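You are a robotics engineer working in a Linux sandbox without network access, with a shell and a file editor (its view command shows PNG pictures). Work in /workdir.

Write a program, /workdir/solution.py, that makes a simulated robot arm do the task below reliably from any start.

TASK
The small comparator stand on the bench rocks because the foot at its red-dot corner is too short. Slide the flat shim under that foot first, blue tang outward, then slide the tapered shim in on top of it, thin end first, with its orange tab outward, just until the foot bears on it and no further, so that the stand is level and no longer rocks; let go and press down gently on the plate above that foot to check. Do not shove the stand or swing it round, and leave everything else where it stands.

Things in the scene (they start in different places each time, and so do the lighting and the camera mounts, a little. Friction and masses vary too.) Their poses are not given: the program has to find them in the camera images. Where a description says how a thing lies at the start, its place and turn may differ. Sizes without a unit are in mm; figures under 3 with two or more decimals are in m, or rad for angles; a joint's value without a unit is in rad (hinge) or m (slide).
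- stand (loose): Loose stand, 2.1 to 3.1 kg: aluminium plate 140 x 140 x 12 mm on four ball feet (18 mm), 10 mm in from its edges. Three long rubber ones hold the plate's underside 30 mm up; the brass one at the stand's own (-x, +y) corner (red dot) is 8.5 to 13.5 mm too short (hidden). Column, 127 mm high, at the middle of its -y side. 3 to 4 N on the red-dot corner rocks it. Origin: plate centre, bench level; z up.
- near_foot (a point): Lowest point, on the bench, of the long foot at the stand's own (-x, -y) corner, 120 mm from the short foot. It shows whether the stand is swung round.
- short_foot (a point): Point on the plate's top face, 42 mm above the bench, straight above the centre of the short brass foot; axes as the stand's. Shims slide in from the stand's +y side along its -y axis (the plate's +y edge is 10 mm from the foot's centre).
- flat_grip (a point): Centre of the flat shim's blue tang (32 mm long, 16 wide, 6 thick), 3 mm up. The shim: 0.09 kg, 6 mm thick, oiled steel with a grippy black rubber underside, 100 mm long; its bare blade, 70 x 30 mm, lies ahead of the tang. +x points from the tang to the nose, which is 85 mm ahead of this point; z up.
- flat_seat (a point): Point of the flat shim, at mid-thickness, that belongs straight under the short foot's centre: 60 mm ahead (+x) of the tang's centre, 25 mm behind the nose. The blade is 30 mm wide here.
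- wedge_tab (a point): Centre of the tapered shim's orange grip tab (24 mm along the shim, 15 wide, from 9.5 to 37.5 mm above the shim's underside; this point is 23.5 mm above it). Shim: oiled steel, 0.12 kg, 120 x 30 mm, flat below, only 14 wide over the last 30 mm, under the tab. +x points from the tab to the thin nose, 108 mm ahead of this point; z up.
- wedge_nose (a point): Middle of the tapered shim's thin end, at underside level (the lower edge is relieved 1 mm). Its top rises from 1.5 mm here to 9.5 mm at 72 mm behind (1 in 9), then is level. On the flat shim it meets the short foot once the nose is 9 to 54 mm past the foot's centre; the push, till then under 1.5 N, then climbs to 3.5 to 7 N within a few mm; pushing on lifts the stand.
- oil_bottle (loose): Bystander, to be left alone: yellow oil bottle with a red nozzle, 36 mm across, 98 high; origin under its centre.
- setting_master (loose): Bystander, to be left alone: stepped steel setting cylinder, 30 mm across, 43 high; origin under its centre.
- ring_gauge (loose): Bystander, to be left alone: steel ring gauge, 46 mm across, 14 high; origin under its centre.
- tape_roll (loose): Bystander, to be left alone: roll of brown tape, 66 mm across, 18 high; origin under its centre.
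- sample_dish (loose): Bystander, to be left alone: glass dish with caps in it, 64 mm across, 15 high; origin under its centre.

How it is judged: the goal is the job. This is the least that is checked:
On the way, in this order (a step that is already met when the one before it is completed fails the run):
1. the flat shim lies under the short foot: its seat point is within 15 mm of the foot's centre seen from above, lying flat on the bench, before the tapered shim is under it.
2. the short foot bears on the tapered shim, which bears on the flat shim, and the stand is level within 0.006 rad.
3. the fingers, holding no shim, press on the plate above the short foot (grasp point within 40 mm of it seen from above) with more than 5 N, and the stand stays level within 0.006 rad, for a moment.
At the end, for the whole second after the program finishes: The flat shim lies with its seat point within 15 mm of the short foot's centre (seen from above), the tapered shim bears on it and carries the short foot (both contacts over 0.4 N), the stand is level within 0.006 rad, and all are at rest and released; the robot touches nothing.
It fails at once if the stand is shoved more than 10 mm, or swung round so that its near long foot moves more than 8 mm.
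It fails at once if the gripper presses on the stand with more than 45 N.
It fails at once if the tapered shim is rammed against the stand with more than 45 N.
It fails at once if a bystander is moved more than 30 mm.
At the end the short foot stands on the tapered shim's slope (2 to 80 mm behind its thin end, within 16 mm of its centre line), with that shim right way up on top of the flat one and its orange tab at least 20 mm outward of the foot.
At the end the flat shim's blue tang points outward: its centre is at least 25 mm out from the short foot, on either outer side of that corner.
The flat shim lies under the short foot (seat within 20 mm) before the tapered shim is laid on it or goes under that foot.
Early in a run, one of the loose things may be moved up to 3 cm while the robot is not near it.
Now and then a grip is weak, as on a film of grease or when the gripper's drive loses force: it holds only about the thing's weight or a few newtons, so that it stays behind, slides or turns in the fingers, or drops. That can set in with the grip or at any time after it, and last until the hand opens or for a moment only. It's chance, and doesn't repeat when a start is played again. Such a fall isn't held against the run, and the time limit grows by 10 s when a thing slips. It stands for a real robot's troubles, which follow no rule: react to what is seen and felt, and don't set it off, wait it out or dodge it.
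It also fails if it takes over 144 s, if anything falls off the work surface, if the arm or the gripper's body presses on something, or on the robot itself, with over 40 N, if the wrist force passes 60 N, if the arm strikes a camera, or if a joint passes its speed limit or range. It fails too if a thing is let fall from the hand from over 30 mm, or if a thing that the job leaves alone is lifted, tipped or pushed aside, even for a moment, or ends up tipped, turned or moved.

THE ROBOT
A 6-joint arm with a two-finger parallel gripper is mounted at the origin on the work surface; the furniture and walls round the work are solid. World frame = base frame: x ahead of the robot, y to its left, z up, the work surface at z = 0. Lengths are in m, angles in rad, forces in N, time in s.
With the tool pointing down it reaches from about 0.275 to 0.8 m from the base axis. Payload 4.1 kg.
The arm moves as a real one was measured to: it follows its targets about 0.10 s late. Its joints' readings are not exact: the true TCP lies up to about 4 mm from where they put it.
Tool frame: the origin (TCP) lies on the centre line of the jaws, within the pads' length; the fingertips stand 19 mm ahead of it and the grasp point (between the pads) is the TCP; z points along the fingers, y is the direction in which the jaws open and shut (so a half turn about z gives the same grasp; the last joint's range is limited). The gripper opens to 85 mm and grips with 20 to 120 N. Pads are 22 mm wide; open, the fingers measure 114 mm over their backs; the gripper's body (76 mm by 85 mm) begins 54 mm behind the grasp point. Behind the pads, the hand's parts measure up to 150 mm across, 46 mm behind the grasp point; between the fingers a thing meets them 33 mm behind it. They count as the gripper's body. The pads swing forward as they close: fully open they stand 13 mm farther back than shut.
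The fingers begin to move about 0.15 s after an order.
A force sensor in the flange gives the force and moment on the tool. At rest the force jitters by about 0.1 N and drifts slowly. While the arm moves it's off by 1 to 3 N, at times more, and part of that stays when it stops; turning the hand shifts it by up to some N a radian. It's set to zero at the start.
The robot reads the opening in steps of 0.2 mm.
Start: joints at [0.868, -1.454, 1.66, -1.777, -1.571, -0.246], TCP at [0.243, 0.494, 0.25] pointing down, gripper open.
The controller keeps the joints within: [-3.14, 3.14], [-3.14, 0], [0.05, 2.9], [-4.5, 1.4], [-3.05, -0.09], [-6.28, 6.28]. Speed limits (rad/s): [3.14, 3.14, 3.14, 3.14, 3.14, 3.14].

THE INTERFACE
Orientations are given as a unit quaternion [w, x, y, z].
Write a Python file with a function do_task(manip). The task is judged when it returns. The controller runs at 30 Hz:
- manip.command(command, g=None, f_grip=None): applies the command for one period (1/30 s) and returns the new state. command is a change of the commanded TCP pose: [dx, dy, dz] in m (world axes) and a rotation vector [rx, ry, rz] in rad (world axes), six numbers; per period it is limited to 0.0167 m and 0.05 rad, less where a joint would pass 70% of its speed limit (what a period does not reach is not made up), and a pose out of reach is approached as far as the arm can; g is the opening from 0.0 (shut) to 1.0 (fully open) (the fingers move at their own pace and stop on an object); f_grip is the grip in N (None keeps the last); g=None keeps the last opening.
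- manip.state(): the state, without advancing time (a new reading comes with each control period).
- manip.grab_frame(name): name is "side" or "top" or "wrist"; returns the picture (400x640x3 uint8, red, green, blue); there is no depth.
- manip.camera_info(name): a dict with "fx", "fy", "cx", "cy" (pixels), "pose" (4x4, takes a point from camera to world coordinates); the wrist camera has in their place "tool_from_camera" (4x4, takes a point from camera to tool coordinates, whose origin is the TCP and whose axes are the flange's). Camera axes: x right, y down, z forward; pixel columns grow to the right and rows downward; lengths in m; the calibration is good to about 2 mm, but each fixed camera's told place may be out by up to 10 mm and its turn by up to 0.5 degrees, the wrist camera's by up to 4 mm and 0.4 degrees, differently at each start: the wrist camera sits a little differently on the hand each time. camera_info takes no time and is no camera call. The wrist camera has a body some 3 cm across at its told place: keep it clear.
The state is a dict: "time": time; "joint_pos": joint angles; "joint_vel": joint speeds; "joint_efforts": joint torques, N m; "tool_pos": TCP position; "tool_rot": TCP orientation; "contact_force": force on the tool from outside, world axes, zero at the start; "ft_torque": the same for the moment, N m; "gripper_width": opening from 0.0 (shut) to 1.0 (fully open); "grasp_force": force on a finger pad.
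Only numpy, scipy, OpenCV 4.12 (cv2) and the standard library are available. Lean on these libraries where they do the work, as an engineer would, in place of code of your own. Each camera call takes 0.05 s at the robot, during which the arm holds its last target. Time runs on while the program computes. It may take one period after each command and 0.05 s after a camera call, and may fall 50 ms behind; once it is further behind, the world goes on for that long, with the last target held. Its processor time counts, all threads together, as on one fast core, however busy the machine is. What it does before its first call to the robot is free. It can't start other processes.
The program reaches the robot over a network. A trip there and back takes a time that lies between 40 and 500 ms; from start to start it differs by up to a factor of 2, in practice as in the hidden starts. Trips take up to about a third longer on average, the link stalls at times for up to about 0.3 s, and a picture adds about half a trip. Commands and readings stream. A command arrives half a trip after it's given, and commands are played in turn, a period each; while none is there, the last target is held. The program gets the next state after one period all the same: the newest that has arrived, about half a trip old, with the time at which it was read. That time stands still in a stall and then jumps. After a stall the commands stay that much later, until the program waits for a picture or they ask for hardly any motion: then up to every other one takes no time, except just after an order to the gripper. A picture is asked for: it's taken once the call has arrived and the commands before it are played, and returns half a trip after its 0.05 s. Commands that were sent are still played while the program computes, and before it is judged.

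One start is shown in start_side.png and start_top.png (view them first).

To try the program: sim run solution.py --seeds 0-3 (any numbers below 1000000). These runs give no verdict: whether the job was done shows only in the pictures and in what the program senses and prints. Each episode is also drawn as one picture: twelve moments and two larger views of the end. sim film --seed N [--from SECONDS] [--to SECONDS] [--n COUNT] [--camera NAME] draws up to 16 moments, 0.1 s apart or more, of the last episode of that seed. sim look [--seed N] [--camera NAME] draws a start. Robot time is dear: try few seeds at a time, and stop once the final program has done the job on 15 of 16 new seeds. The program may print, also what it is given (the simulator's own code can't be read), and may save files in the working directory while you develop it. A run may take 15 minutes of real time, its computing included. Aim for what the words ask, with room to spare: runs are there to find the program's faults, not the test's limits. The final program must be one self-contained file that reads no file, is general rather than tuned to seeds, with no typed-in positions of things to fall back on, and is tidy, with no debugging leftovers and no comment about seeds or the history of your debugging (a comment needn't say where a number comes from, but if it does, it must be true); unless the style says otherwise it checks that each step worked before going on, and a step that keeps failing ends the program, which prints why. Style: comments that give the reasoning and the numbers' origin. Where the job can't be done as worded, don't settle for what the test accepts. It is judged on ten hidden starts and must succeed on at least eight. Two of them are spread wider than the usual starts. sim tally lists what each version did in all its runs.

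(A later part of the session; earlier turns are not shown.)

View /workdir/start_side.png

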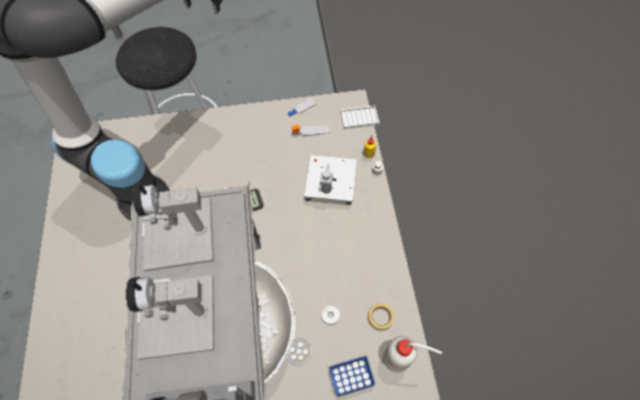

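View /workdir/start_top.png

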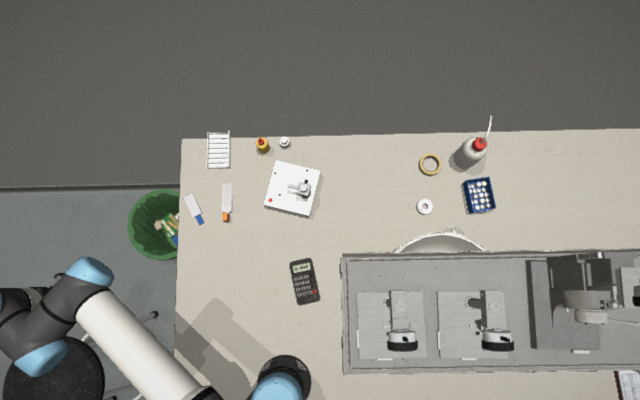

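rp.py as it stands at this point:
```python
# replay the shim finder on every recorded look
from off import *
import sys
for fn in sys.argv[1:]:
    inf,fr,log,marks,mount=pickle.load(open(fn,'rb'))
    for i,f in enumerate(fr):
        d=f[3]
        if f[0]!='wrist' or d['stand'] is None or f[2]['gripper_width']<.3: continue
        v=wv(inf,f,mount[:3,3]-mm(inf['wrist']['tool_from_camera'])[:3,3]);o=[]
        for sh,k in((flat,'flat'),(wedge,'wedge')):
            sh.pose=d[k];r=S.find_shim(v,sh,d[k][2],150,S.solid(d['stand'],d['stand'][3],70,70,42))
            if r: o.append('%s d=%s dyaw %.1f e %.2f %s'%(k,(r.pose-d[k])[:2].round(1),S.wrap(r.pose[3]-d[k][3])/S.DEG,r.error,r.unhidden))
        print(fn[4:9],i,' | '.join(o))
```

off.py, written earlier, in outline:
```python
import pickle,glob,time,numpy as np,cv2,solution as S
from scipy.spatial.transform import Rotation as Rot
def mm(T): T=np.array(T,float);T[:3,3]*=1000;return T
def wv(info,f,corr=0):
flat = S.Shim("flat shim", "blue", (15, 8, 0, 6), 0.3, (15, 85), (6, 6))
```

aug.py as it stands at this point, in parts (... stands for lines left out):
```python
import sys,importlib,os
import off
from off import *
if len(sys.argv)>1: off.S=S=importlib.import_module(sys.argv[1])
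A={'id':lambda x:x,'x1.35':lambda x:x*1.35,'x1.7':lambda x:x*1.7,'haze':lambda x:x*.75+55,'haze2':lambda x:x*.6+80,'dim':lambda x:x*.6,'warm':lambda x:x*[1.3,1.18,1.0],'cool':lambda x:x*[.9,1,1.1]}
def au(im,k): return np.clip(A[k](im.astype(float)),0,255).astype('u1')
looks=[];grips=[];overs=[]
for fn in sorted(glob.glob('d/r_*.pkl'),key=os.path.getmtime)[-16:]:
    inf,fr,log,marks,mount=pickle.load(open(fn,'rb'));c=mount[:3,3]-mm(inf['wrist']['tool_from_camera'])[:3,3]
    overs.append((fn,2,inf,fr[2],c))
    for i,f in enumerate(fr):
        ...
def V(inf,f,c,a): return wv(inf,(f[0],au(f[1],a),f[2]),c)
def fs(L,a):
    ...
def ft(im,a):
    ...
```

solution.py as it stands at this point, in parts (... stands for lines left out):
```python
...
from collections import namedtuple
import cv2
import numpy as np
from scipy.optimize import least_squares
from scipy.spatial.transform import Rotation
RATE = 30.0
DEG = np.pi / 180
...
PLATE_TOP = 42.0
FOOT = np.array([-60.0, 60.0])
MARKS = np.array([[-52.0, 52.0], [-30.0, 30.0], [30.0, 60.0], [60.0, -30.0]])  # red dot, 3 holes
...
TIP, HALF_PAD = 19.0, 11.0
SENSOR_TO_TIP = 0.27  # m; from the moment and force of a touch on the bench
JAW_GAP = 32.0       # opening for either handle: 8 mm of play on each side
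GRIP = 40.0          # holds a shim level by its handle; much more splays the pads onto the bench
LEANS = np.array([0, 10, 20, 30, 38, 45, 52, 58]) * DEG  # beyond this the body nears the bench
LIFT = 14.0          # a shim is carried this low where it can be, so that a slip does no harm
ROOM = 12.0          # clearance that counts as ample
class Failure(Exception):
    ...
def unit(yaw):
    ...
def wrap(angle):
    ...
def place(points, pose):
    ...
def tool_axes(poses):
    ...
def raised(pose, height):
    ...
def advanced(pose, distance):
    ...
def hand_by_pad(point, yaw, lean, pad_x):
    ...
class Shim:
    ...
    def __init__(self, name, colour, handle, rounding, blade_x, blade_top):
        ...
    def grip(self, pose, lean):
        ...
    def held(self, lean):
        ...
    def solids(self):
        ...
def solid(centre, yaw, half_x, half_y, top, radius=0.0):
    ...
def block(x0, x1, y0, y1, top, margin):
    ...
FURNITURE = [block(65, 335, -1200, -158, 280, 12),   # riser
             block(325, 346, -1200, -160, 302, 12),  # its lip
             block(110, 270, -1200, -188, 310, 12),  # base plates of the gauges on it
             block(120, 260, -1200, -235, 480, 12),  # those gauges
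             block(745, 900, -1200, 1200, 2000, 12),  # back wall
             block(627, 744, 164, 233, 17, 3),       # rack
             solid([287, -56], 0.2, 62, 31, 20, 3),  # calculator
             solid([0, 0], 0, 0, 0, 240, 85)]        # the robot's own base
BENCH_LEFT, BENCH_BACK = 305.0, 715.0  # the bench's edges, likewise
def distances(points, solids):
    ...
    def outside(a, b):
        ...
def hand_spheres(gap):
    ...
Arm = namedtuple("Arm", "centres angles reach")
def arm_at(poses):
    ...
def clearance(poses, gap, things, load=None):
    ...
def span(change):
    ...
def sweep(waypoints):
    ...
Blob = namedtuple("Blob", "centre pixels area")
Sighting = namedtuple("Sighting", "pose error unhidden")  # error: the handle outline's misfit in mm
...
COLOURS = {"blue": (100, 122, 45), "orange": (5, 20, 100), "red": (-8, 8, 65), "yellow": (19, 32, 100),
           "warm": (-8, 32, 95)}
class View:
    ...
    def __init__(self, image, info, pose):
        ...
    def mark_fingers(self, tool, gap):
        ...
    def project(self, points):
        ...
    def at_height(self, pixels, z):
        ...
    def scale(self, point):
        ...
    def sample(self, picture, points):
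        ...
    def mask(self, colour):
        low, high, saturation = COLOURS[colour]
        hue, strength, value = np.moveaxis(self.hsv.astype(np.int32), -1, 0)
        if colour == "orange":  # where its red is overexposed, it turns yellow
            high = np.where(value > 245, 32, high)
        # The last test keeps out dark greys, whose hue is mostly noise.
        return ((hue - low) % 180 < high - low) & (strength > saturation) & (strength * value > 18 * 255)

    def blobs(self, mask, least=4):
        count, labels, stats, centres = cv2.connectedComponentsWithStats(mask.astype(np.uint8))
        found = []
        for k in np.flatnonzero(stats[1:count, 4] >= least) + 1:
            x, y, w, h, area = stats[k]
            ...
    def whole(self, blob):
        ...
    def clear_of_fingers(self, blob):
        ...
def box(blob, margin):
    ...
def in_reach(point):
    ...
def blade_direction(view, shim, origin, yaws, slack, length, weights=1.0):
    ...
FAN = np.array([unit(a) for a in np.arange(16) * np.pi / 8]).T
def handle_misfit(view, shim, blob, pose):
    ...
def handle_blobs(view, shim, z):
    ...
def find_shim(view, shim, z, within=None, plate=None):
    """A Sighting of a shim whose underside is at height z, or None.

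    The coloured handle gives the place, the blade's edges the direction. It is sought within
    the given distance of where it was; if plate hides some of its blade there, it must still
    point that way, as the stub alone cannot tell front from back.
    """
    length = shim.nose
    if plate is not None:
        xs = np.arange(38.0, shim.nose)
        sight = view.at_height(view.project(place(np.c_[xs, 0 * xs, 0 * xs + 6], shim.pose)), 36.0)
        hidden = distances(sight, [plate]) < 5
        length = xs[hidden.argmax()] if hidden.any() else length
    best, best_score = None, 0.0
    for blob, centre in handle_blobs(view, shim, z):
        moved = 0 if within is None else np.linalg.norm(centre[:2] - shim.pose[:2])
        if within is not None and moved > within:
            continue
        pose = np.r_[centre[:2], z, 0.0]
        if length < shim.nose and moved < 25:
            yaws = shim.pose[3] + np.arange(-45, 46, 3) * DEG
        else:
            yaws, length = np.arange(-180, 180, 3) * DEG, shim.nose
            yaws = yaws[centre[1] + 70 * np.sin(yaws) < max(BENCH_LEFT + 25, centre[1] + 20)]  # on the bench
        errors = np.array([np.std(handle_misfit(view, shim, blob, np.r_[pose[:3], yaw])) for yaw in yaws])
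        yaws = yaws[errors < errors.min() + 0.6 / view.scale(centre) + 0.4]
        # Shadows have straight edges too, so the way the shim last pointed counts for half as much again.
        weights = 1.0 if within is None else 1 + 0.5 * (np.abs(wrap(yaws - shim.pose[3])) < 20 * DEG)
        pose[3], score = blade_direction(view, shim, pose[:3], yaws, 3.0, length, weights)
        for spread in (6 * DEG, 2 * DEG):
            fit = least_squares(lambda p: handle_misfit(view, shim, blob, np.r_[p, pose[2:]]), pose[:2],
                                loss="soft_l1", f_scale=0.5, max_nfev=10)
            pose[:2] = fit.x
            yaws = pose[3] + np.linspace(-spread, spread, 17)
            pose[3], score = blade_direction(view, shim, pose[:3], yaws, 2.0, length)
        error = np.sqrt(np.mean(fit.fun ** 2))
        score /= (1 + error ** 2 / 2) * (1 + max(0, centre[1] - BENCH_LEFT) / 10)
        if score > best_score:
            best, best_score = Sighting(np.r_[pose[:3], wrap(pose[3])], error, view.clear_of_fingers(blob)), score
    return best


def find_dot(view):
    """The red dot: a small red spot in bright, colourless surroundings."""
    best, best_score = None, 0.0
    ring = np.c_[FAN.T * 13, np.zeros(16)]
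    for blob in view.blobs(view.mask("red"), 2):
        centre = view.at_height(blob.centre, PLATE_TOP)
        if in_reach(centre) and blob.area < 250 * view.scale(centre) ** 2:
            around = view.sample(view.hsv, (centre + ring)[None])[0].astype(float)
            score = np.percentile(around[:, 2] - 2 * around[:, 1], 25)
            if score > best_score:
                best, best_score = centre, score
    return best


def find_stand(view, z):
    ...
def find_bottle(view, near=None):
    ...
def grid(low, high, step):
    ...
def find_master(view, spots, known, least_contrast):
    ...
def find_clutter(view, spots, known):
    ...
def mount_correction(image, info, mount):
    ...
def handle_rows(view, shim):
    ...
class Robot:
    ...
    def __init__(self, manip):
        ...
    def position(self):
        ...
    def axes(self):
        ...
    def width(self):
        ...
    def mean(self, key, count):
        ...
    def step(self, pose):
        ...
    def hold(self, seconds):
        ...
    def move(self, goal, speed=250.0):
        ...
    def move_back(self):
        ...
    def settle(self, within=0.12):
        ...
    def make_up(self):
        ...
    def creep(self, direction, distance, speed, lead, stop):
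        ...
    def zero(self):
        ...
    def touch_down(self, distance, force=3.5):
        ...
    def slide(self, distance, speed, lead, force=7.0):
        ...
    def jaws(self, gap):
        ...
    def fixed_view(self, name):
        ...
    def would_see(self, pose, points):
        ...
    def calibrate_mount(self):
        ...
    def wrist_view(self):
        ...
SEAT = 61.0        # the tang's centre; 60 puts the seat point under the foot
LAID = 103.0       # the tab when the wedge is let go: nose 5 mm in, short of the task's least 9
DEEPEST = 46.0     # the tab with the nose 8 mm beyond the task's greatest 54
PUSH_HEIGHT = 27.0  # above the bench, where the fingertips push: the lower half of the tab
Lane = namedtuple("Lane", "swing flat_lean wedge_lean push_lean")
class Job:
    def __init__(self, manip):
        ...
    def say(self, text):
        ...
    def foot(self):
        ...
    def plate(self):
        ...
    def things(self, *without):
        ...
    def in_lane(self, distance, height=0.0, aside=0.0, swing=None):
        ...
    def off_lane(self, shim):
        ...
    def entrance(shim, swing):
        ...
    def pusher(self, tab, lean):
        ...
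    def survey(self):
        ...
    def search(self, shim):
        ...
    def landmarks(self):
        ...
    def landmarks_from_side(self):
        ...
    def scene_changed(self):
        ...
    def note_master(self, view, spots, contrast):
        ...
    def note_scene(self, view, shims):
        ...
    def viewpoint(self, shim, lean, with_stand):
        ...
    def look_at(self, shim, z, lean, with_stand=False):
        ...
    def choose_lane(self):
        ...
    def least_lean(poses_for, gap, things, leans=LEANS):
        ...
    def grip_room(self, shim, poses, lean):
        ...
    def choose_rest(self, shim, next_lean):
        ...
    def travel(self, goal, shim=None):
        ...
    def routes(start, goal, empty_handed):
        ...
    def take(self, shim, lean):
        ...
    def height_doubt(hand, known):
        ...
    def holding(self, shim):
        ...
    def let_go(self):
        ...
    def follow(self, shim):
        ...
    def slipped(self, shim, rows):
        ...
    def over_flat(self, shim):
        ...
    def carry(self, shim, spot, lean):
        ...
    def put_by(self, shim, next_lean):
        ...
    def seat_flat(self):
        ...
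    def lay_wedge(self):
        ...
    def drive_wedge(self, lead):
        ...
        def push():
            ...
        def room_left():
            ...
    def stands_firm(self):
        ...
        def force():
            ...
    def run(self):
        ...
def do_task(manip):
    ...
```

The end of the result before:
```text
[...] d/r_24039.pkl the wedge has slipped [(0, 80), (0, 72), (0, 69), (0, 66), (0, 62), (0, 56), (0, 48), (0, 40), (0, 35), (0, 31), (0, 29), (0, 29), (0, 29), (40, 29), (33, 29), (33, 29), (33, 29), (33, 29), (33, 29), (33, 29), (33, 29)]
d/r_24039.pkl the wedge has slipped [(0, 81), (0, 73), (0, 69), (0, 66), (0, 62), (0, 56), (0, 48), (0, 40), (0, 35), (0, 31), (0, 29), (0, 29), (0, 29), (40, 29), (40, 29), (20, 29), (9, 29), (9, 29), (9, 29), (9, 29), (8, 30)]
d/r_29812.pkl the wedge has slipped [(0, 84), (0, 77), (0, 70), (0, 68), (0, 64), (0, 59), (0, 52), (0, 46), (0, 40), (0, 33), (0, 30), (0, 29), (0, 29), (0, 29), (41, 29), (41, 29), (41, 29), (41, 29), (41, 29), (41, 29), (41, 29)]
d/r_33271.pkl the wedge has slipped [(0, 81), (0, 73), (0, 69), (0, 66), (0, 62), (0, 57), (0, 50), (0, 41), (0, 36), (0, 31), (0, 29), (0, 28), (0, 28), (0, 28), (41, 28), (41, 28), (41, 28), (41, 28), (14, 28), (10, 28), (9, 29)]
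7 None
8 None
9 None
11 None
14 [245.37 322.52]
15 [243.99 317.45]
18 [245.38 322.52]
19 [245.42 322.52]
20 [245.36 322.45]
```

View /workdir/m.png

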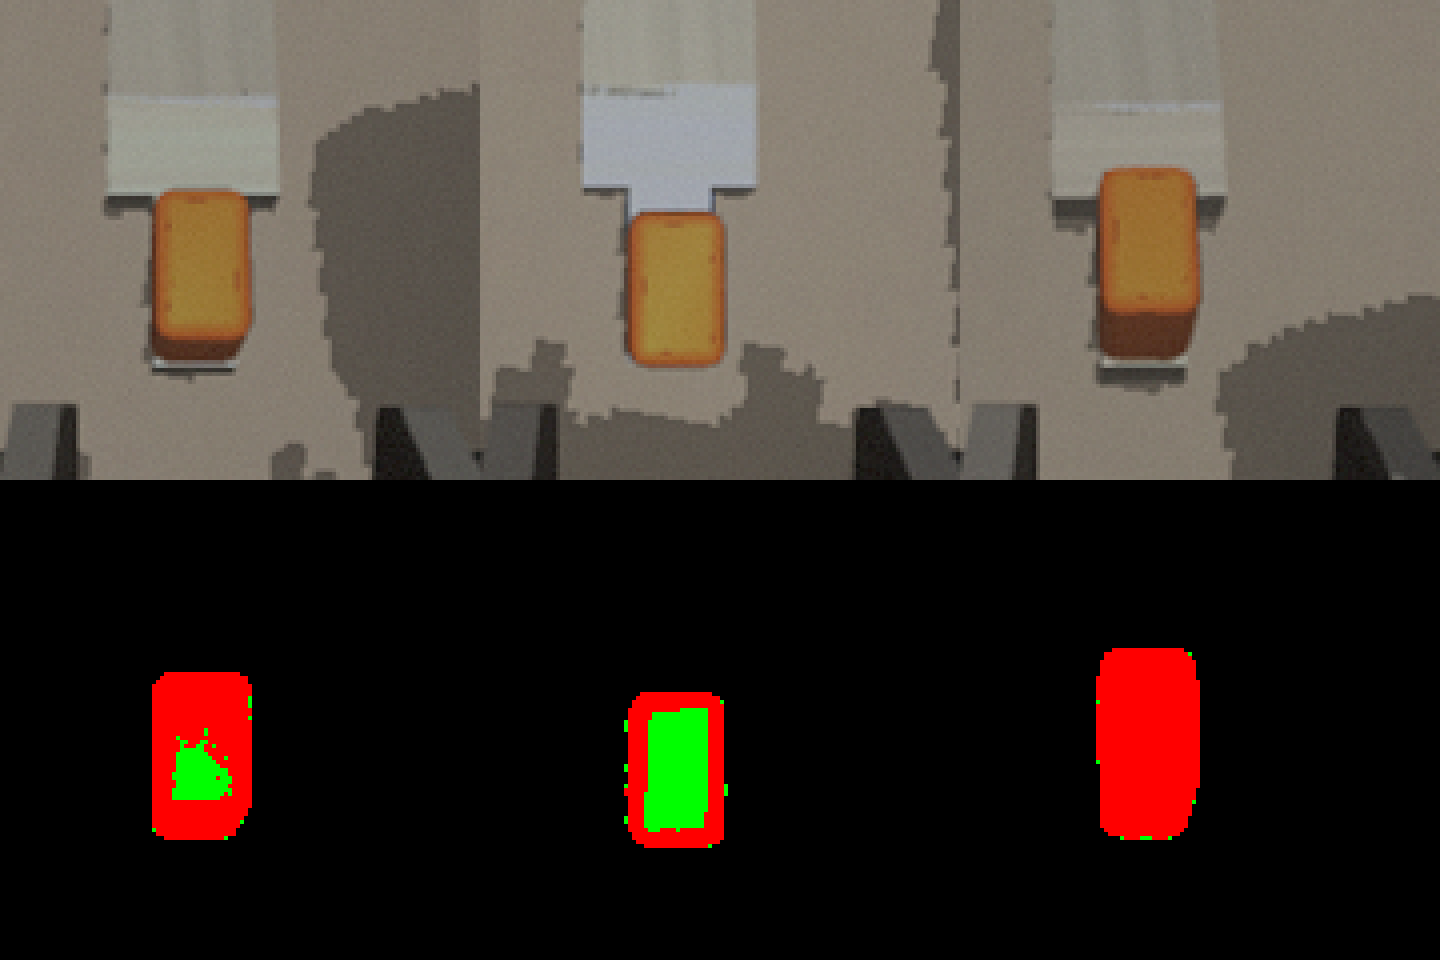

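```bash
cd /workdir && python3 - <<'E'
s=open('solution.py').read()
def rep(a,b,n=1):
    global s
    assert s.count(a)==n,(s.count(a),a); s=s.replace(a,b)
rep('''        if colour == "orange":  # where its red is overexposed, it turns yellow
            high = np.where(value > 245, 32, high)
        # The last test keeps out dark greys, whose hue is mostly noise.
        return ((hue - low) % 180 < high - low) & (strength > saturation) & (strength * value > 18 * 255)
''','''        # The last test keeps out dark greys, whose hue is mostly noise.
        mask = ((hue - low) % 180 < high - low) & (strength > saturation) & (strength * value > 18 * 255)
        if colour == "orange":  # strong light turns the tab yellow: overexposed, or within a rim that stays orange
            rims, _ = cv2.findContours(mask.astype(np.uint8), cv2.RETR_EXTERNAL, cv2.CHAIN_APPROX_SIMPLE)
            within = cv2.drawContours(np.zeros(mask.shape, np.uint8), rims, -1, 1, cv2.FILLED) > 0
            mask |= self.mask("yellow") & (within | (value > 245))
        return mask
''')
open('solution.py','w').write(s)
E
python3 rp.py d/r_32900.pkl; sed -i "s/'cool':lambda x:x\*\[.9,1,1.1\]/'cool':lambda x:x*[.96,1,1.04],'clip':lambda x:np.minimum(x*1.25,np.percentile(x,99.5))/" aug.py; python3 aug.py | cut -c1-220 | tail -10
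```

```text
32900 4 flat d=[-0.9  0.2] dyaw -0.8 e 0.23 True | wedge d=[-115.3  -45.4] dyaw -18.3 e 3.31 True
32900 9 flat d=[-0.1 -1.5] dyaw -0.0 e 0.30 True | wedge d=[28.8 -8.5] dyaw -1.7 e 2.00 True
32900 11 flat d=[-0.9  0.6] dyaw 0.2 e 0.26 True | wedge d=[22.6 -5.1] dyaw -1.0 e 0.18 True
32900 12 wedge d=[-0.8  0.7] dyaw 0.5 e 0.17 True
32900 16 wedge d=[-0.6 -0.7] dyaw 0.2 e 0.28 True
32900 17 wedge d=[-0.1  2.2] dyaw 0.0 e 0.17 True
32900 18 wedge d=[-0.7  2.1] dyaw 0.0 e 0.27 True
32900 19 wedge d=[ 1.5 -0.9] dyaw 0.2 e 0.18 True
32900 20 wedge d=[-0.2  0.2] dyaw 0.2 e 0.23 True
32900 21 wedge d=[ 2.  -3.2] dyaw 1.0 e 0.21 True
top none [0, 0, 0, 0] 76
id miss 0 [] max 0.0 stand miss 0 max 0.0 grip>1.2: 0 / 82 overview [0, 3] top [0, 0, 0, 0]
x1.35 miss 0 [] max 0.3 stand miss 0 max 0.3 grip>1.2: 0 / 82 overview [0, 3] top [7, 17, 0, 0]
x1.7 miss 0 [] max 0.4 stand miss 0 max 0.7 grip>1.2: 0 / 82 overview [0, 3] top [66, 62, 13, 7]
haze miss 2 ['32900:12w', '32900:21w'] max 1.4 stand miss 3 max 0.9 grip>1.2: 13 / 82 overview [0, 10] top [0, 1, 0, 29]
haze2 miss 34 ['21423:17w', '22643:14wN', '24039:12wN', '24039:16wN', '24039:20wN', '25409:4w'] max 1.9 stand miss 15 max 0.9 grip>1.2: 37 / 82 overview [5, 16] top [0, 36, 2, 76]
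dim miss 0 [] max 0.6 stand miss 0 max 0.6 grip>1.2: 4 / 82 overview [0, 3] top [0, 0, 0, 0]
warm miss 17 ['31271:4fN', '31271:6fN', '31271:8fN', '31271:10fN', '32900:4fN', '32900:9fN'] max 0.4 stand miss 0 max 0.2 grip>1.2: 3 / 82 overview [0, 5] top [5, 6, 0, 16]
cool miss 0 [] max 0.3 stand miss 0 max 0.4 grip>1.2: 0 / 82 overview [0, 3] top [0, 1, 0, 0]
clip miss 2 ['33271:13wN', '33271:17wN'] max 0.5 stand miss 3 max 0.8 grip>1.2: 0 / 82 overview [0, 3] top [5, 19, 0, 0]
```

```bash
cd /workdir && python3 - <<'E'
from off import *
o=[]
for fn,i,g in(('d/r_32900.pkl',4,1),('d/r_32900.pkl',9,1),('d/r_33271.pkl',13,1),('d/r_33271.pkl',13,1.25)):
    inf,fr,log,marks,mount=pickle.load(open(fn,'rb'));f=fr[i];x=f[1].astype(float)
    im=f[1] if g==1 else np.minimum(x*g,np.percentile(x,99.5)).astype('u1')
    v=wv(inf,(0,im,f[2]));m=v.mask('orange');w=v.mask('warm')&~m
    o.append(np.hstack([im,np.dstack([m*255,w*255,0*m]).astype('u1')]))
cv2.imwrite('m.png',np.vstack(o)[...,::-1])
E
```

View /workdir/m.png

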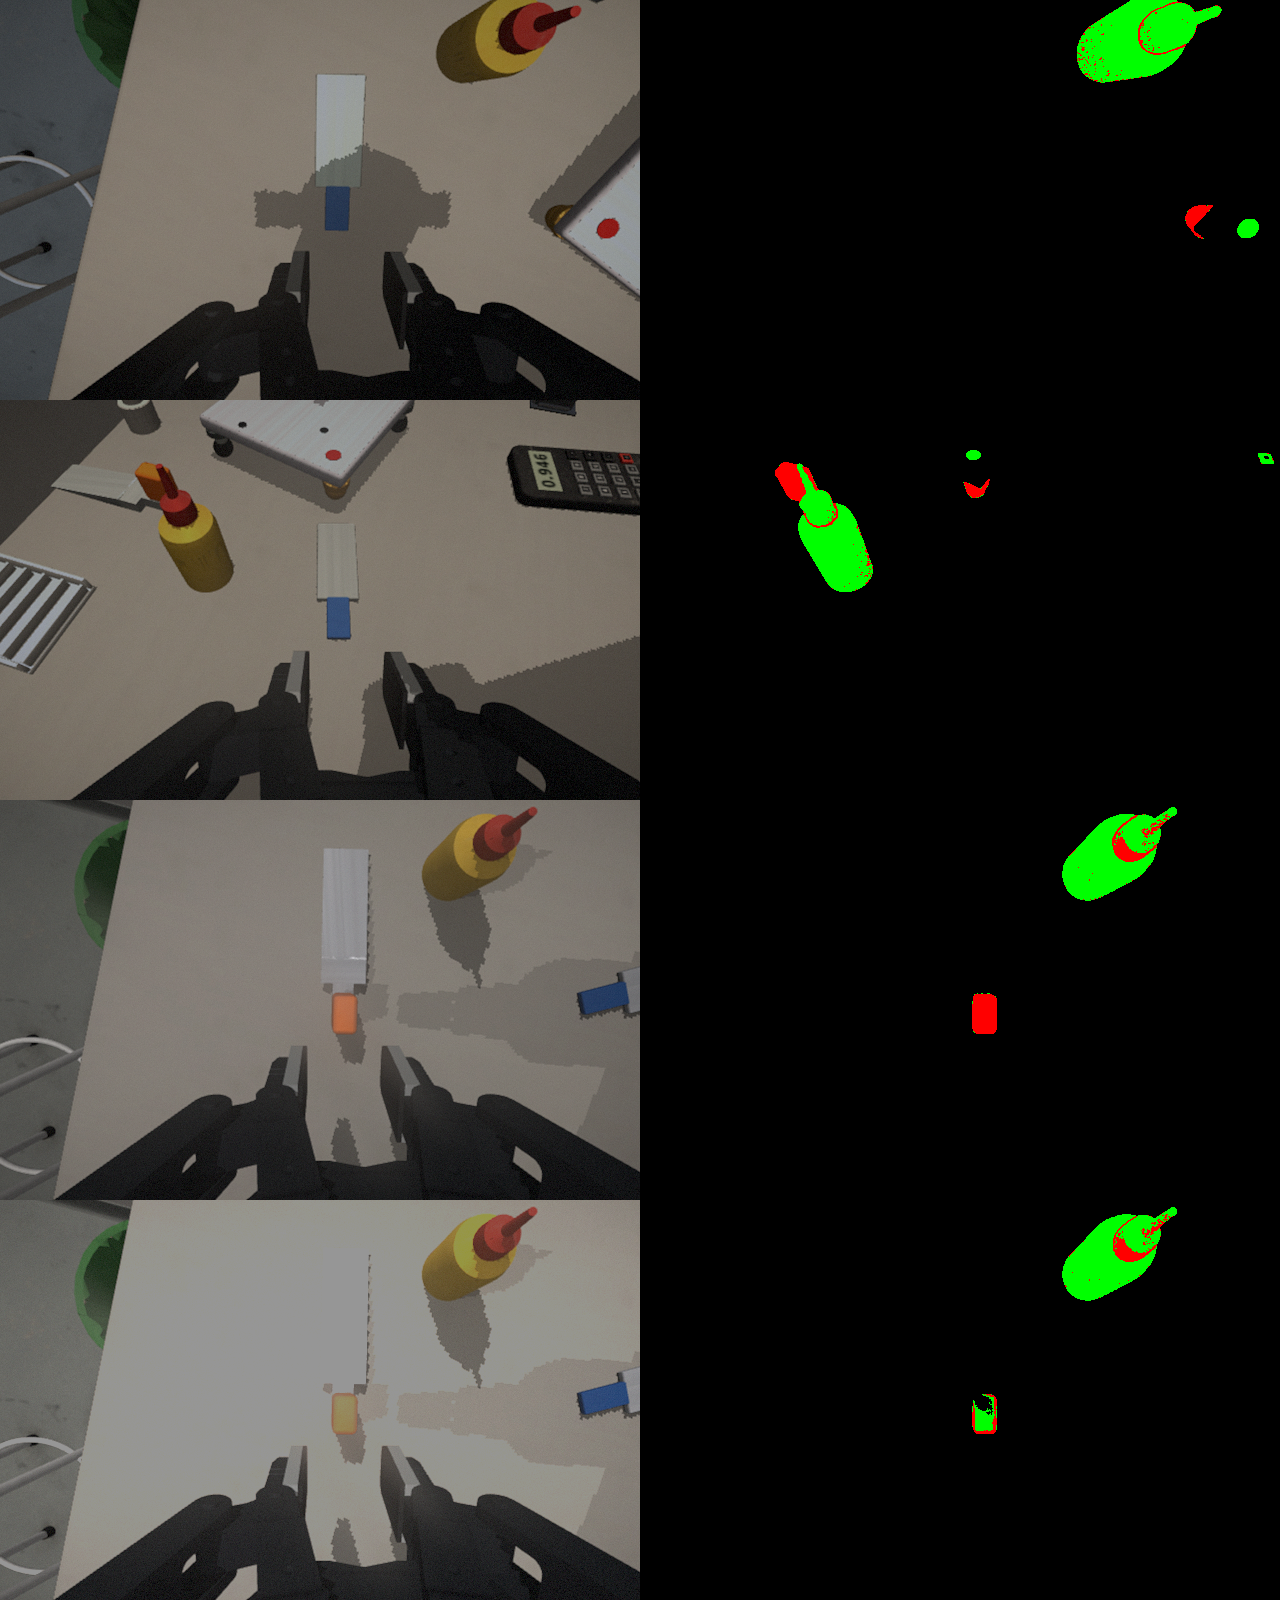

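```bash
cd /workdir && python3 - <<'E'
s=open('solution.py').read()
def rep(a,b,n=1):
    global s
    assert s.count(a)==n,(s.count(a),a); s=s.replace(a,b)
rep('''        if score > best_score:
            best, best_score = Sighting(''','''        if error < 2.5 and score > best_score:  # a half hidden handle misfits by up to 2, the brass foot by 3
            best, best_score = Sighting(''')
open('solution.py','w').write(s)
E
awk 'length>120' solution.py; python3 aug.py | cut -c1-200 | sed -n 2,4p; sim run solution.py --seeds 400-403
```

```text
top none [0, 0, 0, 0] 76
id miss 0 [] max 0.0 stand miss 0 max 0.0 grip>1.2: 0 / 82 overview [0, 3] top [0, 0, 0, 0]
x1.35 miss 0 [] max 0.3 stand miss 0 max 0.3 grip>1.2: 0 / 82 overview [0, 3] top [7, 17, 0, 0]
seed 400: ran (75.88 s, 0.39 s of it while the program computed)
  peaks (forces smoothed over 0.04 s; joint_speed as a share of its limit): {'wrist_N': 17.94, 'joint_speed': 0.38}
  printed:
       4.8 s  lane swung 0 deg, leans 10, 0 and 20 deg, room 27 mm
      22.3 s  flat shim put down by the lane
      37.6 s  flat shim seated: +2.1 mm along, 0.9 mm aside
      57.5 s  wedge laid: nose 6.2 mm in, 0.4 mm aside
      65.6 s  the foot bears: nose 23.3 mm in, push 2.2 N
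      72.4 s  pressed with 9.2 N, and the corner gave 0.51 mm
      74.4 s  done: nose 21.4 mm in, 0.1 mm aside
seed 401: ran (82.72 s, 0.64 s of it while the program computed)
  peaks (forces smoothed over 0.04 s; joint_speed as a share of its limit): {'wrist_N': 12.89, 'joint_speed': 0.39}
  printed:
       4.7 s  lane swung 0 deg, leans 10, 0 and 20 deg, room 26 mm
      24.7 s  flat shim put down by the lane
      40.4 s  flat shim seated: +3.3 mm along, 0.1 mm aside
      58.3 s  wedge laid: nose 6.1 mm in, 0.2 mm aside
      72.5 s  the foot bears: nose 50.0 mm in, push 2.1 N
      79.2 s  pressed with 9.4 N, and the corner gave 0.47 mm
      81.2 s  done: nose 47.9 mm in, 0.3 mm aside
seed 402: ran (97.12 s, 0.72 s of it while the program computed)
  peaks (forces smoothed over 0.04 s; joint_speed as a share of its limit): {'wrist_N': 14.23, 'joint_speed': 0.4}
  printed:
       5.1 s  lane swung 0 deg, leans 30, 10 and 20 deg, room 12 mm
      26.7 s  flat shim put down by the lane
      43.3 s  flat shim seated: +1.4 mm along, 0.6 mm aside
      49.5 s  the wedge has slipped
      53.0 s  flat shim seated: +1.7 mm along, 0.8 mm aside
      72.2 s  wedge laid: nose 5.4 mm in, 0.6 mm aside
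      86.5 s  the foot bears: nose 47.0 mm in, push 2.2 N
      93.6 s  pressed with 9.6 N, and the corner gave 0.45 mm
      95.6 s  done: nose 45.2 mm in, 0.5 mm aside
seed 403: ran (79.16 s, 0.56 s of it while the program computed)
  peaks (forces smoothed over 0.04 s; joint_speed as a share of its limit): {'wrist_N': 26.02, 'joint_speed': 0.34}
  printed:
       4.5 s  lane swung 0 deg, leans 10, 0 and 20 deg, room 17 mm
      22.6 s  flat shim put down by the lane
      39.0 s  flat shim seated: +2.0 mm along, 1.0 mm aside
      58.7 s  wedge laid: nose 6.6 mm in, 0.2 mm aside
      68.5 s  the foot bears: nose 34.0 mm in, push 2.2 N
      75.6 s  pressed with 11.2 N, and the corner gave 0.50 mm
      77.7 s  done: nose 32.3 mm in, 0.6 mm aside
seed 400 drawn, picture: /workdir/pics/film_54_400.png
seed 401 drawn, picture: /workdir/pics/film_54_401.png
seed 402 drawn, picture: /workdir/pics/film_54_402.png
seed 403 drawn, picture: /workdir/pics/film_54_403.png
4 run
```

```bash
cd /workdir && sim run solution.py --seeds 404-407
```

```text
seed 404: ran (81.81 s, 0.47 s of it while the program computed)
  peaks (forces smoothed over 0.04 s; joint_speed as a share of its limit): {'wrist_N': 21.92, 'joint_speed': 0.5}
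  printed:
       5.0 s  lane swung 0 deg, leans 20, 10 and 20 deg, room 25 mm
      23.0 s  flat shim put down by the lane
      42.6 s  flat shim seated: +2.0 mm along, 0.9 mm aside
      62.1 s  wedge laid: nose 6.5 mm in, 0.8 mm aside
      71.1 s  the foot bears: nose 26.6 mm in, push 2.1 N
      78.2 s  pressed with 10.6 N, and the corner gave 0.48 mm
      80.3 s  done: nose 24.4 mm in, 0.1 mm aside
seed 405: ran (96.97 s, 0.54 s of it while the program computed)
  peaks (forces smoothed over 0.04 s; joint_speed as a share of its limit): {'wrist_N': 14.59, 'joint_speed': 0.53}
  printed:
       5.3 s  lane swung 0 deg, leans 58, 45 and 52 deg, room 13 mm
      18.3 s  no firm grip on the flat shim: 15.2 mm, 10 N
      37.0 s  flat shim put down by the lane
      51.7 s  flat shim seated: +2.6 mm along, 0.6 mm aside
      72.8 s  wedge laid: nose 6.0 mm in, 0.7 mm aside
      86.0 s  the foot bears: nose 39.6 mm in, push 2.1 N
      92.9 s  pressed with 9.5 N, and the corner gave 0.50 mm
      95.5 s  done: nose 36.2 mm in, 0.3 mm aside
seed 406: ran (82.08 s, 0.66 s of it while the program computed)
  peaks (forces smoothed over 0.04 s; joint_speed as a share of its limit): {'wrist_N': 18.63, 'joint_speed': 0.42}
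  printed:
       4.2 s  lane swung 0 deg, leans 38, 30 and 38 deg, room 29 mm
      12.8 s  no firm grip on the flat shim: 15.6 mm, 7 N
      26.7 s  flat shim put down by the lane
      44.2 s  flat shim seated: +1.6 mm along, 0.0 mm aside
      61.4 s  wedge laid: nose 5.1 mm in, 1.1 mm aside
      72.9 s  the foot bears: nose 52.5 mm in, push 2.2 N
      78.8 s  pressed with 8.9 N, and the corner gave 0.44 mm
      80.6 s  done: nose 50.6 mm in, 1.9 mm aside
seed 407: ran (102.57 s, 0.76 s of it while the program computed)
  peaks (forces smoothed over 0.04 s; joint_speed as a share of its limit): {'wrist_N': 20.14, 'joint_speed': 0.35}
  printed:
       4.9 s  lane swung 0 deg, leans 20, 10 and 20 deg, room 33 mm
      15.2 s  no firm grip on the flat shim: 15.6 mm, 5 N
      24.0 s  the flat shim has slipped
      39.1 s  flat shim put down by the lane
      48.8 s  no firm grip on the flat shim: 15.2 mm, 12 N
      66.6 s  flat shim seated: +3.5 mm along, 1.6 mm aside
      86.7 s  wedge laid: nose 5.5 mm in, 0.6 mm aside
      91.6 s  the foot bears: nose 10.2 mm in, push 2.2 N
      98.8 s  pressed with 10.0 N, and the corner gave 0.54 mm
     101.0 s  done: nose 8.6 mm in, 0.4 mm aside
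seed 404 drawn, picture: /workdir/pics/film_58_404.png
seed 405 drawn, picture: /workdir/pics/film_58_405.png
seed 406 drawn, picture: /workdir/pics/film_58_406.png
seed 407 drawn, picture: /workdir/pics/film_58_407.png
4 run
```

```bash
cd /workdir && sim run solution.py --seeds 408-411
```

```text
seed 408: ran (82.5 s, 0.58 s of it while the program computed)
  peaks (forces smoothed over 0.04 s; joint_speed as a share of its limit): {'wrist_N': 23.9, 'joint_speed': 0.44}
  printed:
       5.0 s  lane swung 0 deg, leans 20, 10 and 20 deg, room 27 mm
      24.6 s  flat shim put down by the lane
      42.9 s  flat shim seated: +1.7 mm along, 0.3 mm aside
      62.1 s  wedge laid: nose 5.8 mm in, 0.0 mm aside
      72.0 s  the foot bears: nose 30.2 mm in, push 2.2 N
      79.0 s  pressed with 9.5 N, and the corner gave 0.55 mm
      81.0 s  done: nose 28.2 mm in, 0.3 mm aside
seed 409: ran (81.68 s, 0.75 s of it while the program computed)
  peaks (forces smoothed over 0.04 s; joint_speed as a share of its limit): {'wrist_N': 26.85, 'joint_speed': 0.43}
  printed:
       4.8 s  lane swung 24 deg, leans 10, 10 and 20 deg, room 10 mm
      25.9 s  flat shim put down by the lane
      46.4 s  flat shim seated: +2.0 mm along, 0.0 mm aside
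      64.3 s  wedge laid: nose 5.7 mm in, 0.3 mm aside
      70.8 s  the foot bears: nose 16.4 mm in, push 2.2 N
      78.0 s  pressed with 10.3 N, and the corner gave 0.37 mm
      80.2 s  done: nose 14.5 mm in, 0.0 mm aside
seed 410: ran (89.08 s, 0.55 s of it while the program computed)
  peaks (forces smoothed over 0.04 s; joint_speed as a share of its limit): {'wrist_N': 21.36, 'joint_speed': 0.4}
  printed:
       4.8 s  lane swung 0 deg, leans 20, 10 and 20 deg, room 26 mm
      24.4 s  flat shim put down by the lane
      32.9 s  no firm grip on the flat shim: 15.6 mm, 6 N
      48.0 s  flat shim seated: +2.4 mm along, 1.4 mm aside
      68.1 s  wedge laid: nose 5.4 mm in, 0.9 mm aside
      77.7 s  the foot bears: nose 25.5 mm in, push 2.1 N
      85.4 s  pressed with 11.0 N, and the corner gave 0.55 mm
      87.5 s  done: nose 24.3 mm in, 0.1 mm aside
seed 411: ran (72.49 s, 0.37 s of it while the program computed)
  peaks (forces smoothed over 0.04 s; joint_speed as a share of its limit): {'wrist_N': 21.65, 'joint_speed': 0.37}
  printed:
       4.2 s  lane swung 0 deg, leans 20, 10 and 20 deg, room 18 mm
      20.7 s  flat shim put down by the lane
      36.1 s  flat shim seated: +1.6 mm along, 1.1 mm aside
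      52.4 s  wedge laid: nose 5.9 mm in, 0.2 mm aside
      63.1 s  the foot bears: nose 48.3 mm in, push 2.2 N
      69.3 s  pressed with 9.1 N, and the corner gave 0.43 mm
      71.0 s  done: nose 45.7 mm in, 0.3 mm aside
seed 408 drawn, picture: /workdir/pics/film_62_408.png
seed 409 drawn, picture: /workdir/pics/film_62_409.png
seed 410 drawn, picture: /workdir/pics/film_62_410.png
seed 411 drawn, picture: /workdir/pics/film_62_411.png
4 run
```

```bash
cd /workdir && sim run solution.py --seeds 412-415; sim tally | tail -8; python3 - <<'E'
import glob,cv2,numpy as np
o=[]
for s in range(400,416):
    im=cv2.imread(sorted(glob.glob(f'pics/film_*_{s}.png'))[-1])[675:1035,60:540].copy();o.append(cv2.putText(im,str(s),(400,25),0,.8,(0,0,255),2))
cv2.imwrite('m.png',np.vstack([np.hstack(o[i:i+4]) for i in range(0,16,4)]))
E
```

View /workdir/m.png

```text
seed 412: ran (78.67 s, 0.69 s of it while the program computed)
  peaks (forces smoothed over 0.04 s; joint_speed as a share of its limit): {'wrist_N': 20.4, 'joint_speed': 0.39}
  printed:
       4.8 s  lane swung 0 deg, leans 10, 0 and 20 deg, room 23 mm
      24.6 s  flat shim put down by the lane
      39.7 s  flat shim seated: +1.8 mm along, 0.8 mm aside
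      57.8 s  wedge laid: nose 5.9 mm in, 0.8 mm aside
      68.3 s  the foot bears: nose 35.8 mm in, push 2.2 N
      75.2 s  pressed with 9.0 N, and the corner gave 0.53 mm
      77.2 s  done: nose 34.2 mm in, 0.2 mm aside
seed 413: ran (73.68 s, 0.57 s of it while the program computed)
  peaks (forces smoothed over 0.04 s; joint_speed as a share of its limit): {'wrist_N': 11.86, 'joint_speed': 0.38}
  printed:
       4.6 s  lane swung 0 deg, leans 30, 20 and 30 deg, room 15 mm
      19.3 s  flat shim put down by the lane
      33.5 s  flat shim seated: +2.9 mm along, 0.6 mm aside
      52.4 s  wedge laid: nose 5.7 mm in, 0.2 mm aside
      64.0 s  the foot bears: nose 53.6 mm in, push 2.1 N
      70.5 s  pressed with 8.4 N, and the corner gave 0.46 mm
      72.2 s  done: nose 51.9 mm in, 0.6 mm aside
seed 414: ran (99.64 s, 0.78 s of it while the program computed)
  peaks (forces smoothed over 0.04 s; joint_speed as a share of its limit): {'wrist_N': 19.74, 'joint_speed': 0.38}
  printed:
       5.3 s  lane swung 0 deg, leans 10, 0 and 20 deg, room 17 mm
       8.9 s  lane swung 0 deg, leans 10, 0 and 20 deg, room 17 mm
      14.4 s  the wedge has been moved by 28 mm
      15.6 s  lane swung 0 deg, leans 10, 0 and 20 deg, room 18 mm
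      17.0 s  lane swung 0 deg, leans 10, 0 and 20 deg, room 18 mm
      34.5 s  flat shim put down by the lane
      44.8 s  no firm grip on the flat shim: 15.8 mm, 2 N
      61.0 s  flat shim seated: +2.1 mm along, 1.1 mm aside
      83.3 s  wedge laid: nose 5.3 mm in, 0.8 mm aside
      88.1 s  the foot bears: nose 9.4 mm in, push 2.2 N
      95.8 s  pressed with 9.7 N, and the corner gave 0.47 mm
      98.1 s  done: nose 7.9 mm in, 0.5 mm aside
seed 415: ran (9.16 s, 0.33 s of it while the program computed)
  peaks (forces smoothed over 0.04 s; joint_speed as a share of its limit): {'wrist_N': 1.99, 'joint_speed': 0.23}
  printed:
       4.9 s  lane swung 0 deg, leans 30, 20 and 30 deg, room 22 mm
       7.6 s  giving up: no room to move the flat shim
seed 412 drawn, picture: /workdir/pics/film_66_412.png
seed 413 drawn, picture: /workdir/pics/film_66_413.png
seed 414 drawn, picture: /workdir/pics/film_66_414.png
seed 415 drawn, picture: /workdir/pics/film_66_415.png
4 run
version 11, dev.py: 6 runs, on seeds 100-105; peak wrist force 23 N, highest fall 6 mm, largest shift of a thing to be left alone 0 mm
version 12, dev.py: 3 runs, on seeds 7,31,105; peak wrist force 18 N, highest fall 2 mm, largest shift of a thing to be left alone 0 mm
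version 13, solution.py: 8 runs, on seeds 200-207; peak wrist force 25 N, highest fall 2 mm, largest shift of a thing to be left alone 1 mm
version 14, exp.py: 1 runs, on seeds 204; peak wrist force 15 N, highest fall 0 mm, largest shift of a thing to be left alone 1 mm
version 15, solution.py: 4 runs, on seeds 300-303; peak wrist force 23 N, highest fall 5 mm, largest shift of a thing to be left alone 0 mm
version 16, dev.py: 1 runs, on seeds 301; peak wrist force 1 N, highest fall 0 mm, largest shift of a thing to be left alone 0 mm
version 17, dev.py: 2 runs, on seeds 301-302; peak wrist force 22 N, highest fall 2 mm, largest shift of a thing to be left alone 0 mm
version 18, solution.py as it stands: 16 runs, on seeds 400-415; peak wrist force 27 N, highest fall 2 mm, largest shift of a thing to be left alone 1 mm
```

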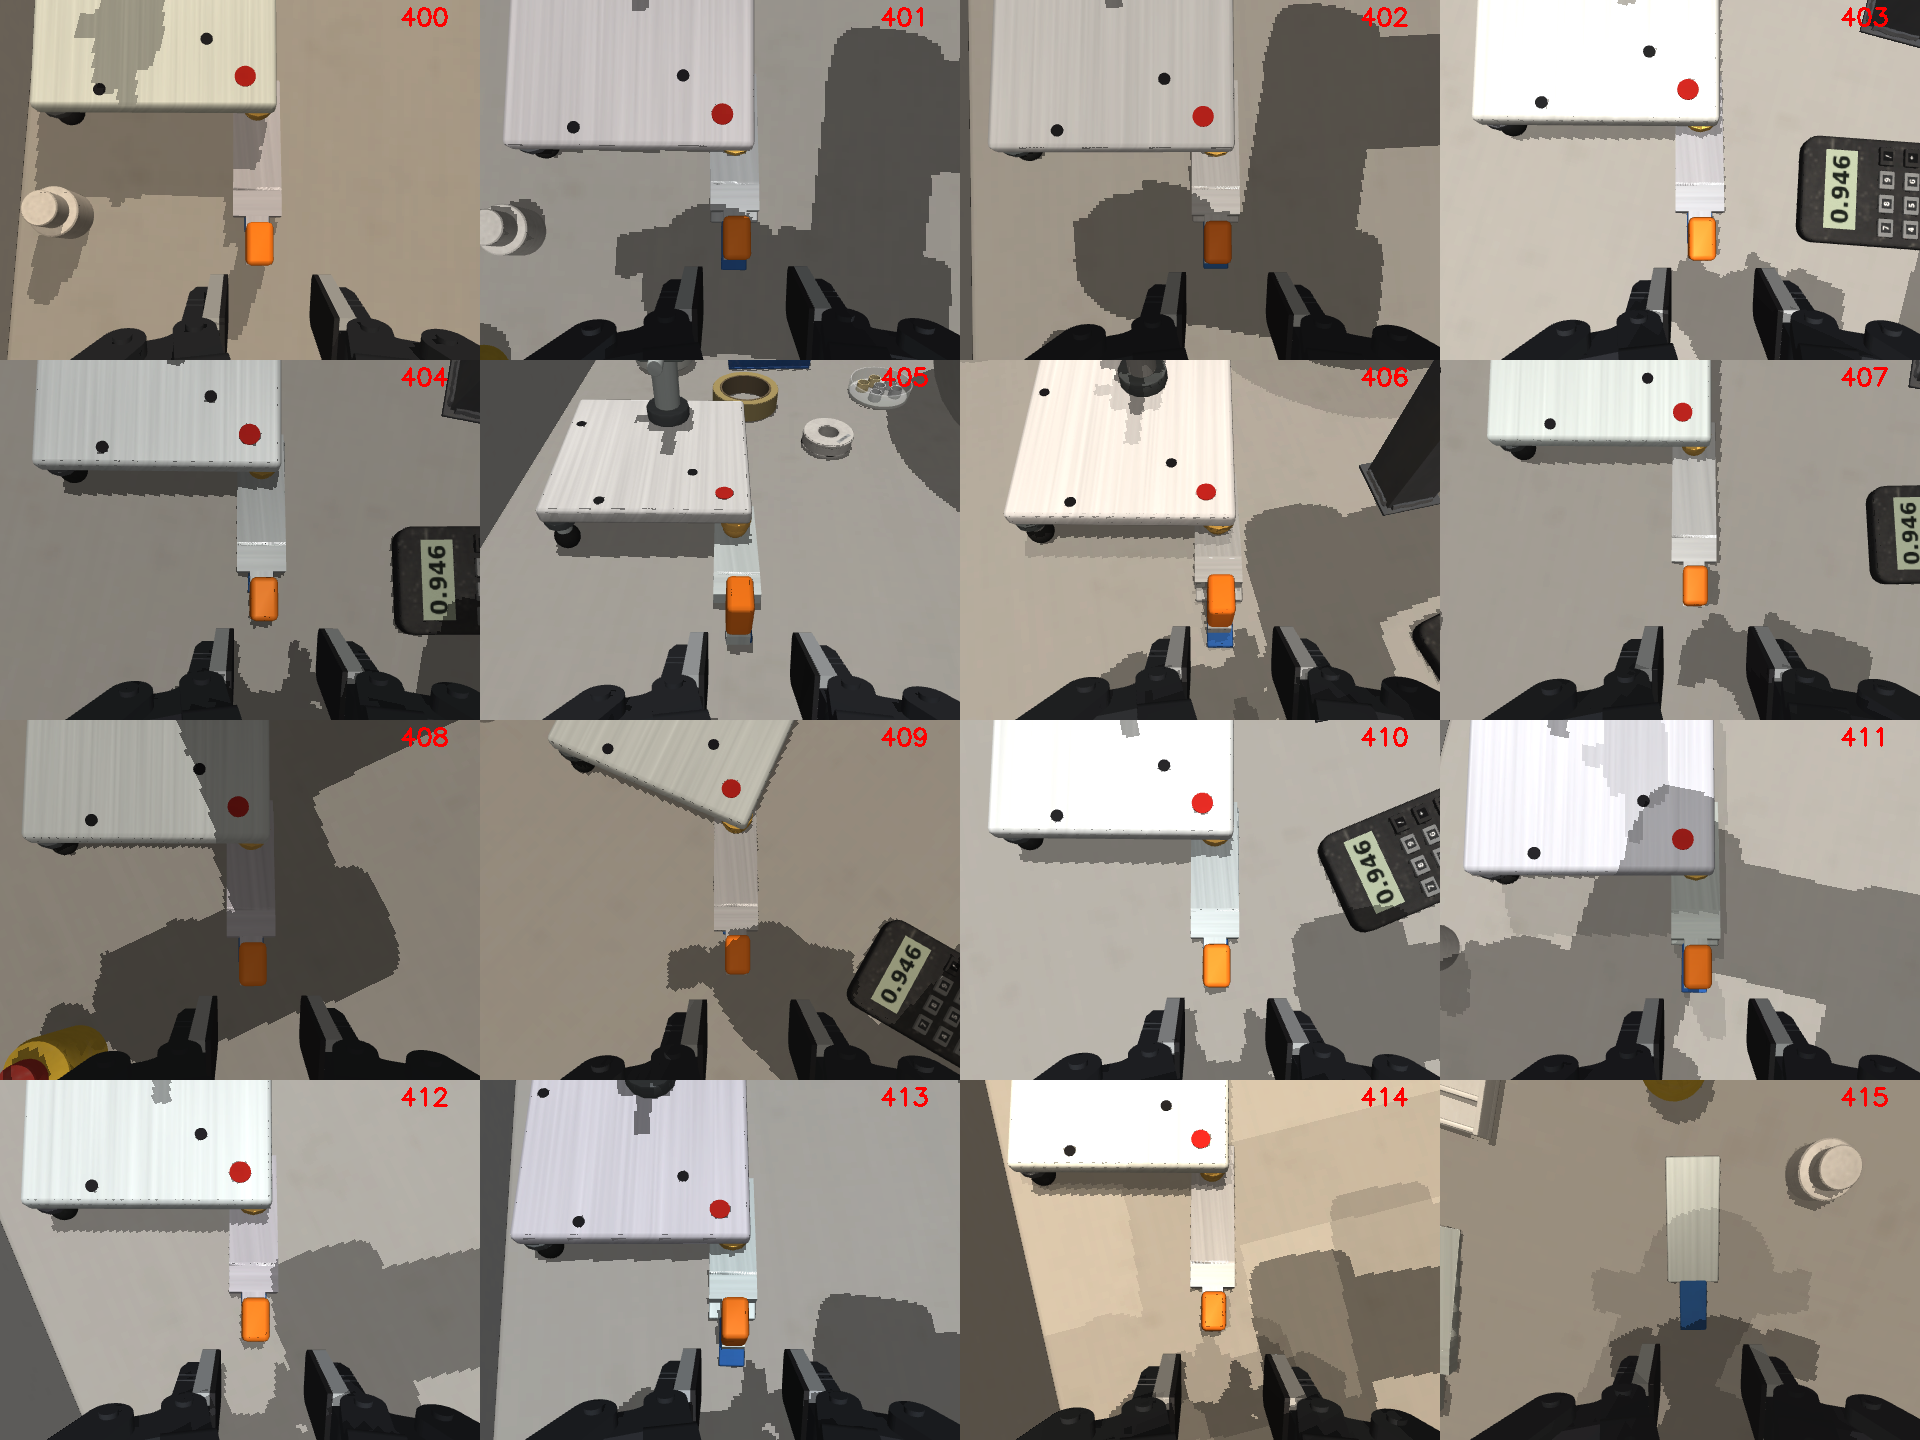

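```bash
cd /workdir && sim film --seed 415 --from 0 --to 9 --n 12 --camera top; sim look --seed 415 --camera top; ls -t pics | head -3
```

View /workdir/pics/film_66_415.png

```text
picture: /workdir/pics/part_5_415.png
picture: /workdir/pics/look_125.png
look_125.png
part_5_415.png
film_66_415.png
```

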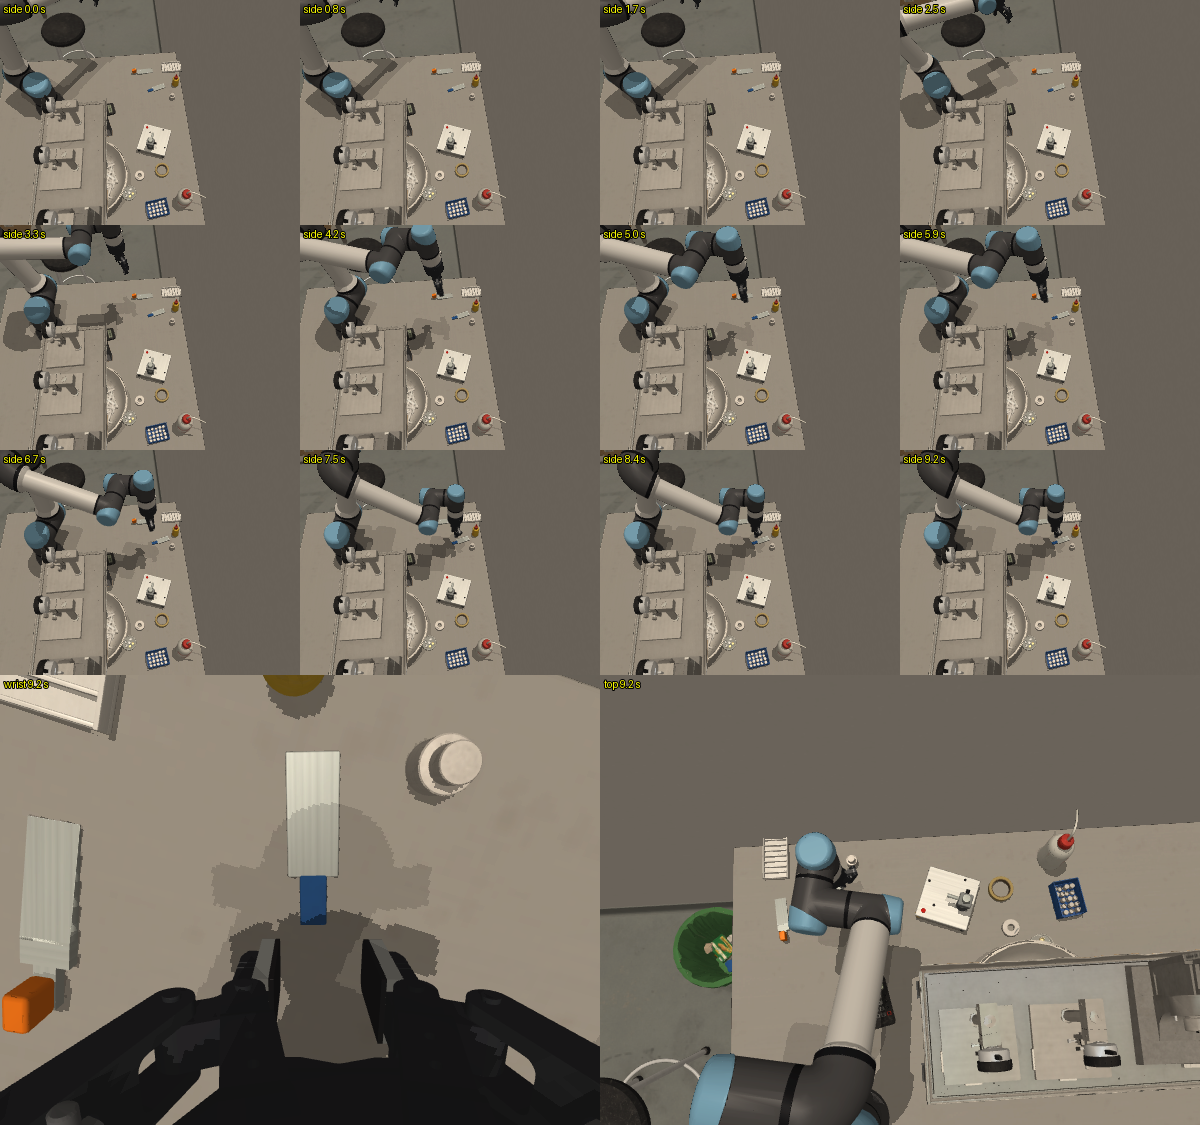

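```bash
cd /workdir && python3 - <<'E'
from off import *
tinf=pickle.load(open('d/probe2.pkl','rb'))[0]['top']
im=cv2.imread('pics/look_125.png')[...,::-1].copy();print(im.shape)
im=cv2.resize(im,(640,400),interpolation=cv2.INTER_AREA) if im.shape[1]!=640 else im
v=S.View(im,tinf,mm(tinf['pose']));p=S.find_shim(v,flat,0).pose;print('flat',p)
spots=S.grid((300,-300),(720,300),4.)
for d in ((0,0),(20,-20)):
    flat.pose=p+[*d,0,0];c=S.find_clutter(v,spots,flat.solids()+S.FURNITURE)
    g=[s for s in c if S.distances(S.place(np.array([[50.,0,0]]),p),[s])[0]<15]
    print('moved by',d,'obstacles at its old place:',np.round(g,1),'room %.0f'%S.clearance(flat.grip(flat.pose,0),32,g)[0] if g else '')
E
grep -n -i -E "seed|debug|TODO|open\(|print\(" solution.py; sim tally | tail -1
```

```text
(400, 640, 3)
flat [541.15  86.1    0.     0.37]
moved by (0, 0) obstacles at its old place: [] 
moved by (20, -20) obstacles at its old place: [[583.1 111.    0.4  34.7   6.9  20.    4. ]] room -7
719:        print(f"{self.robot.state['time']:6.1f} s  {text}")
version 18, solution.py as it stands: 16 runs, on seeds 400-415; peak wrist force 27 N, highest fall 2 mm, largest shift of a thing to be left alone 1 mm
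```

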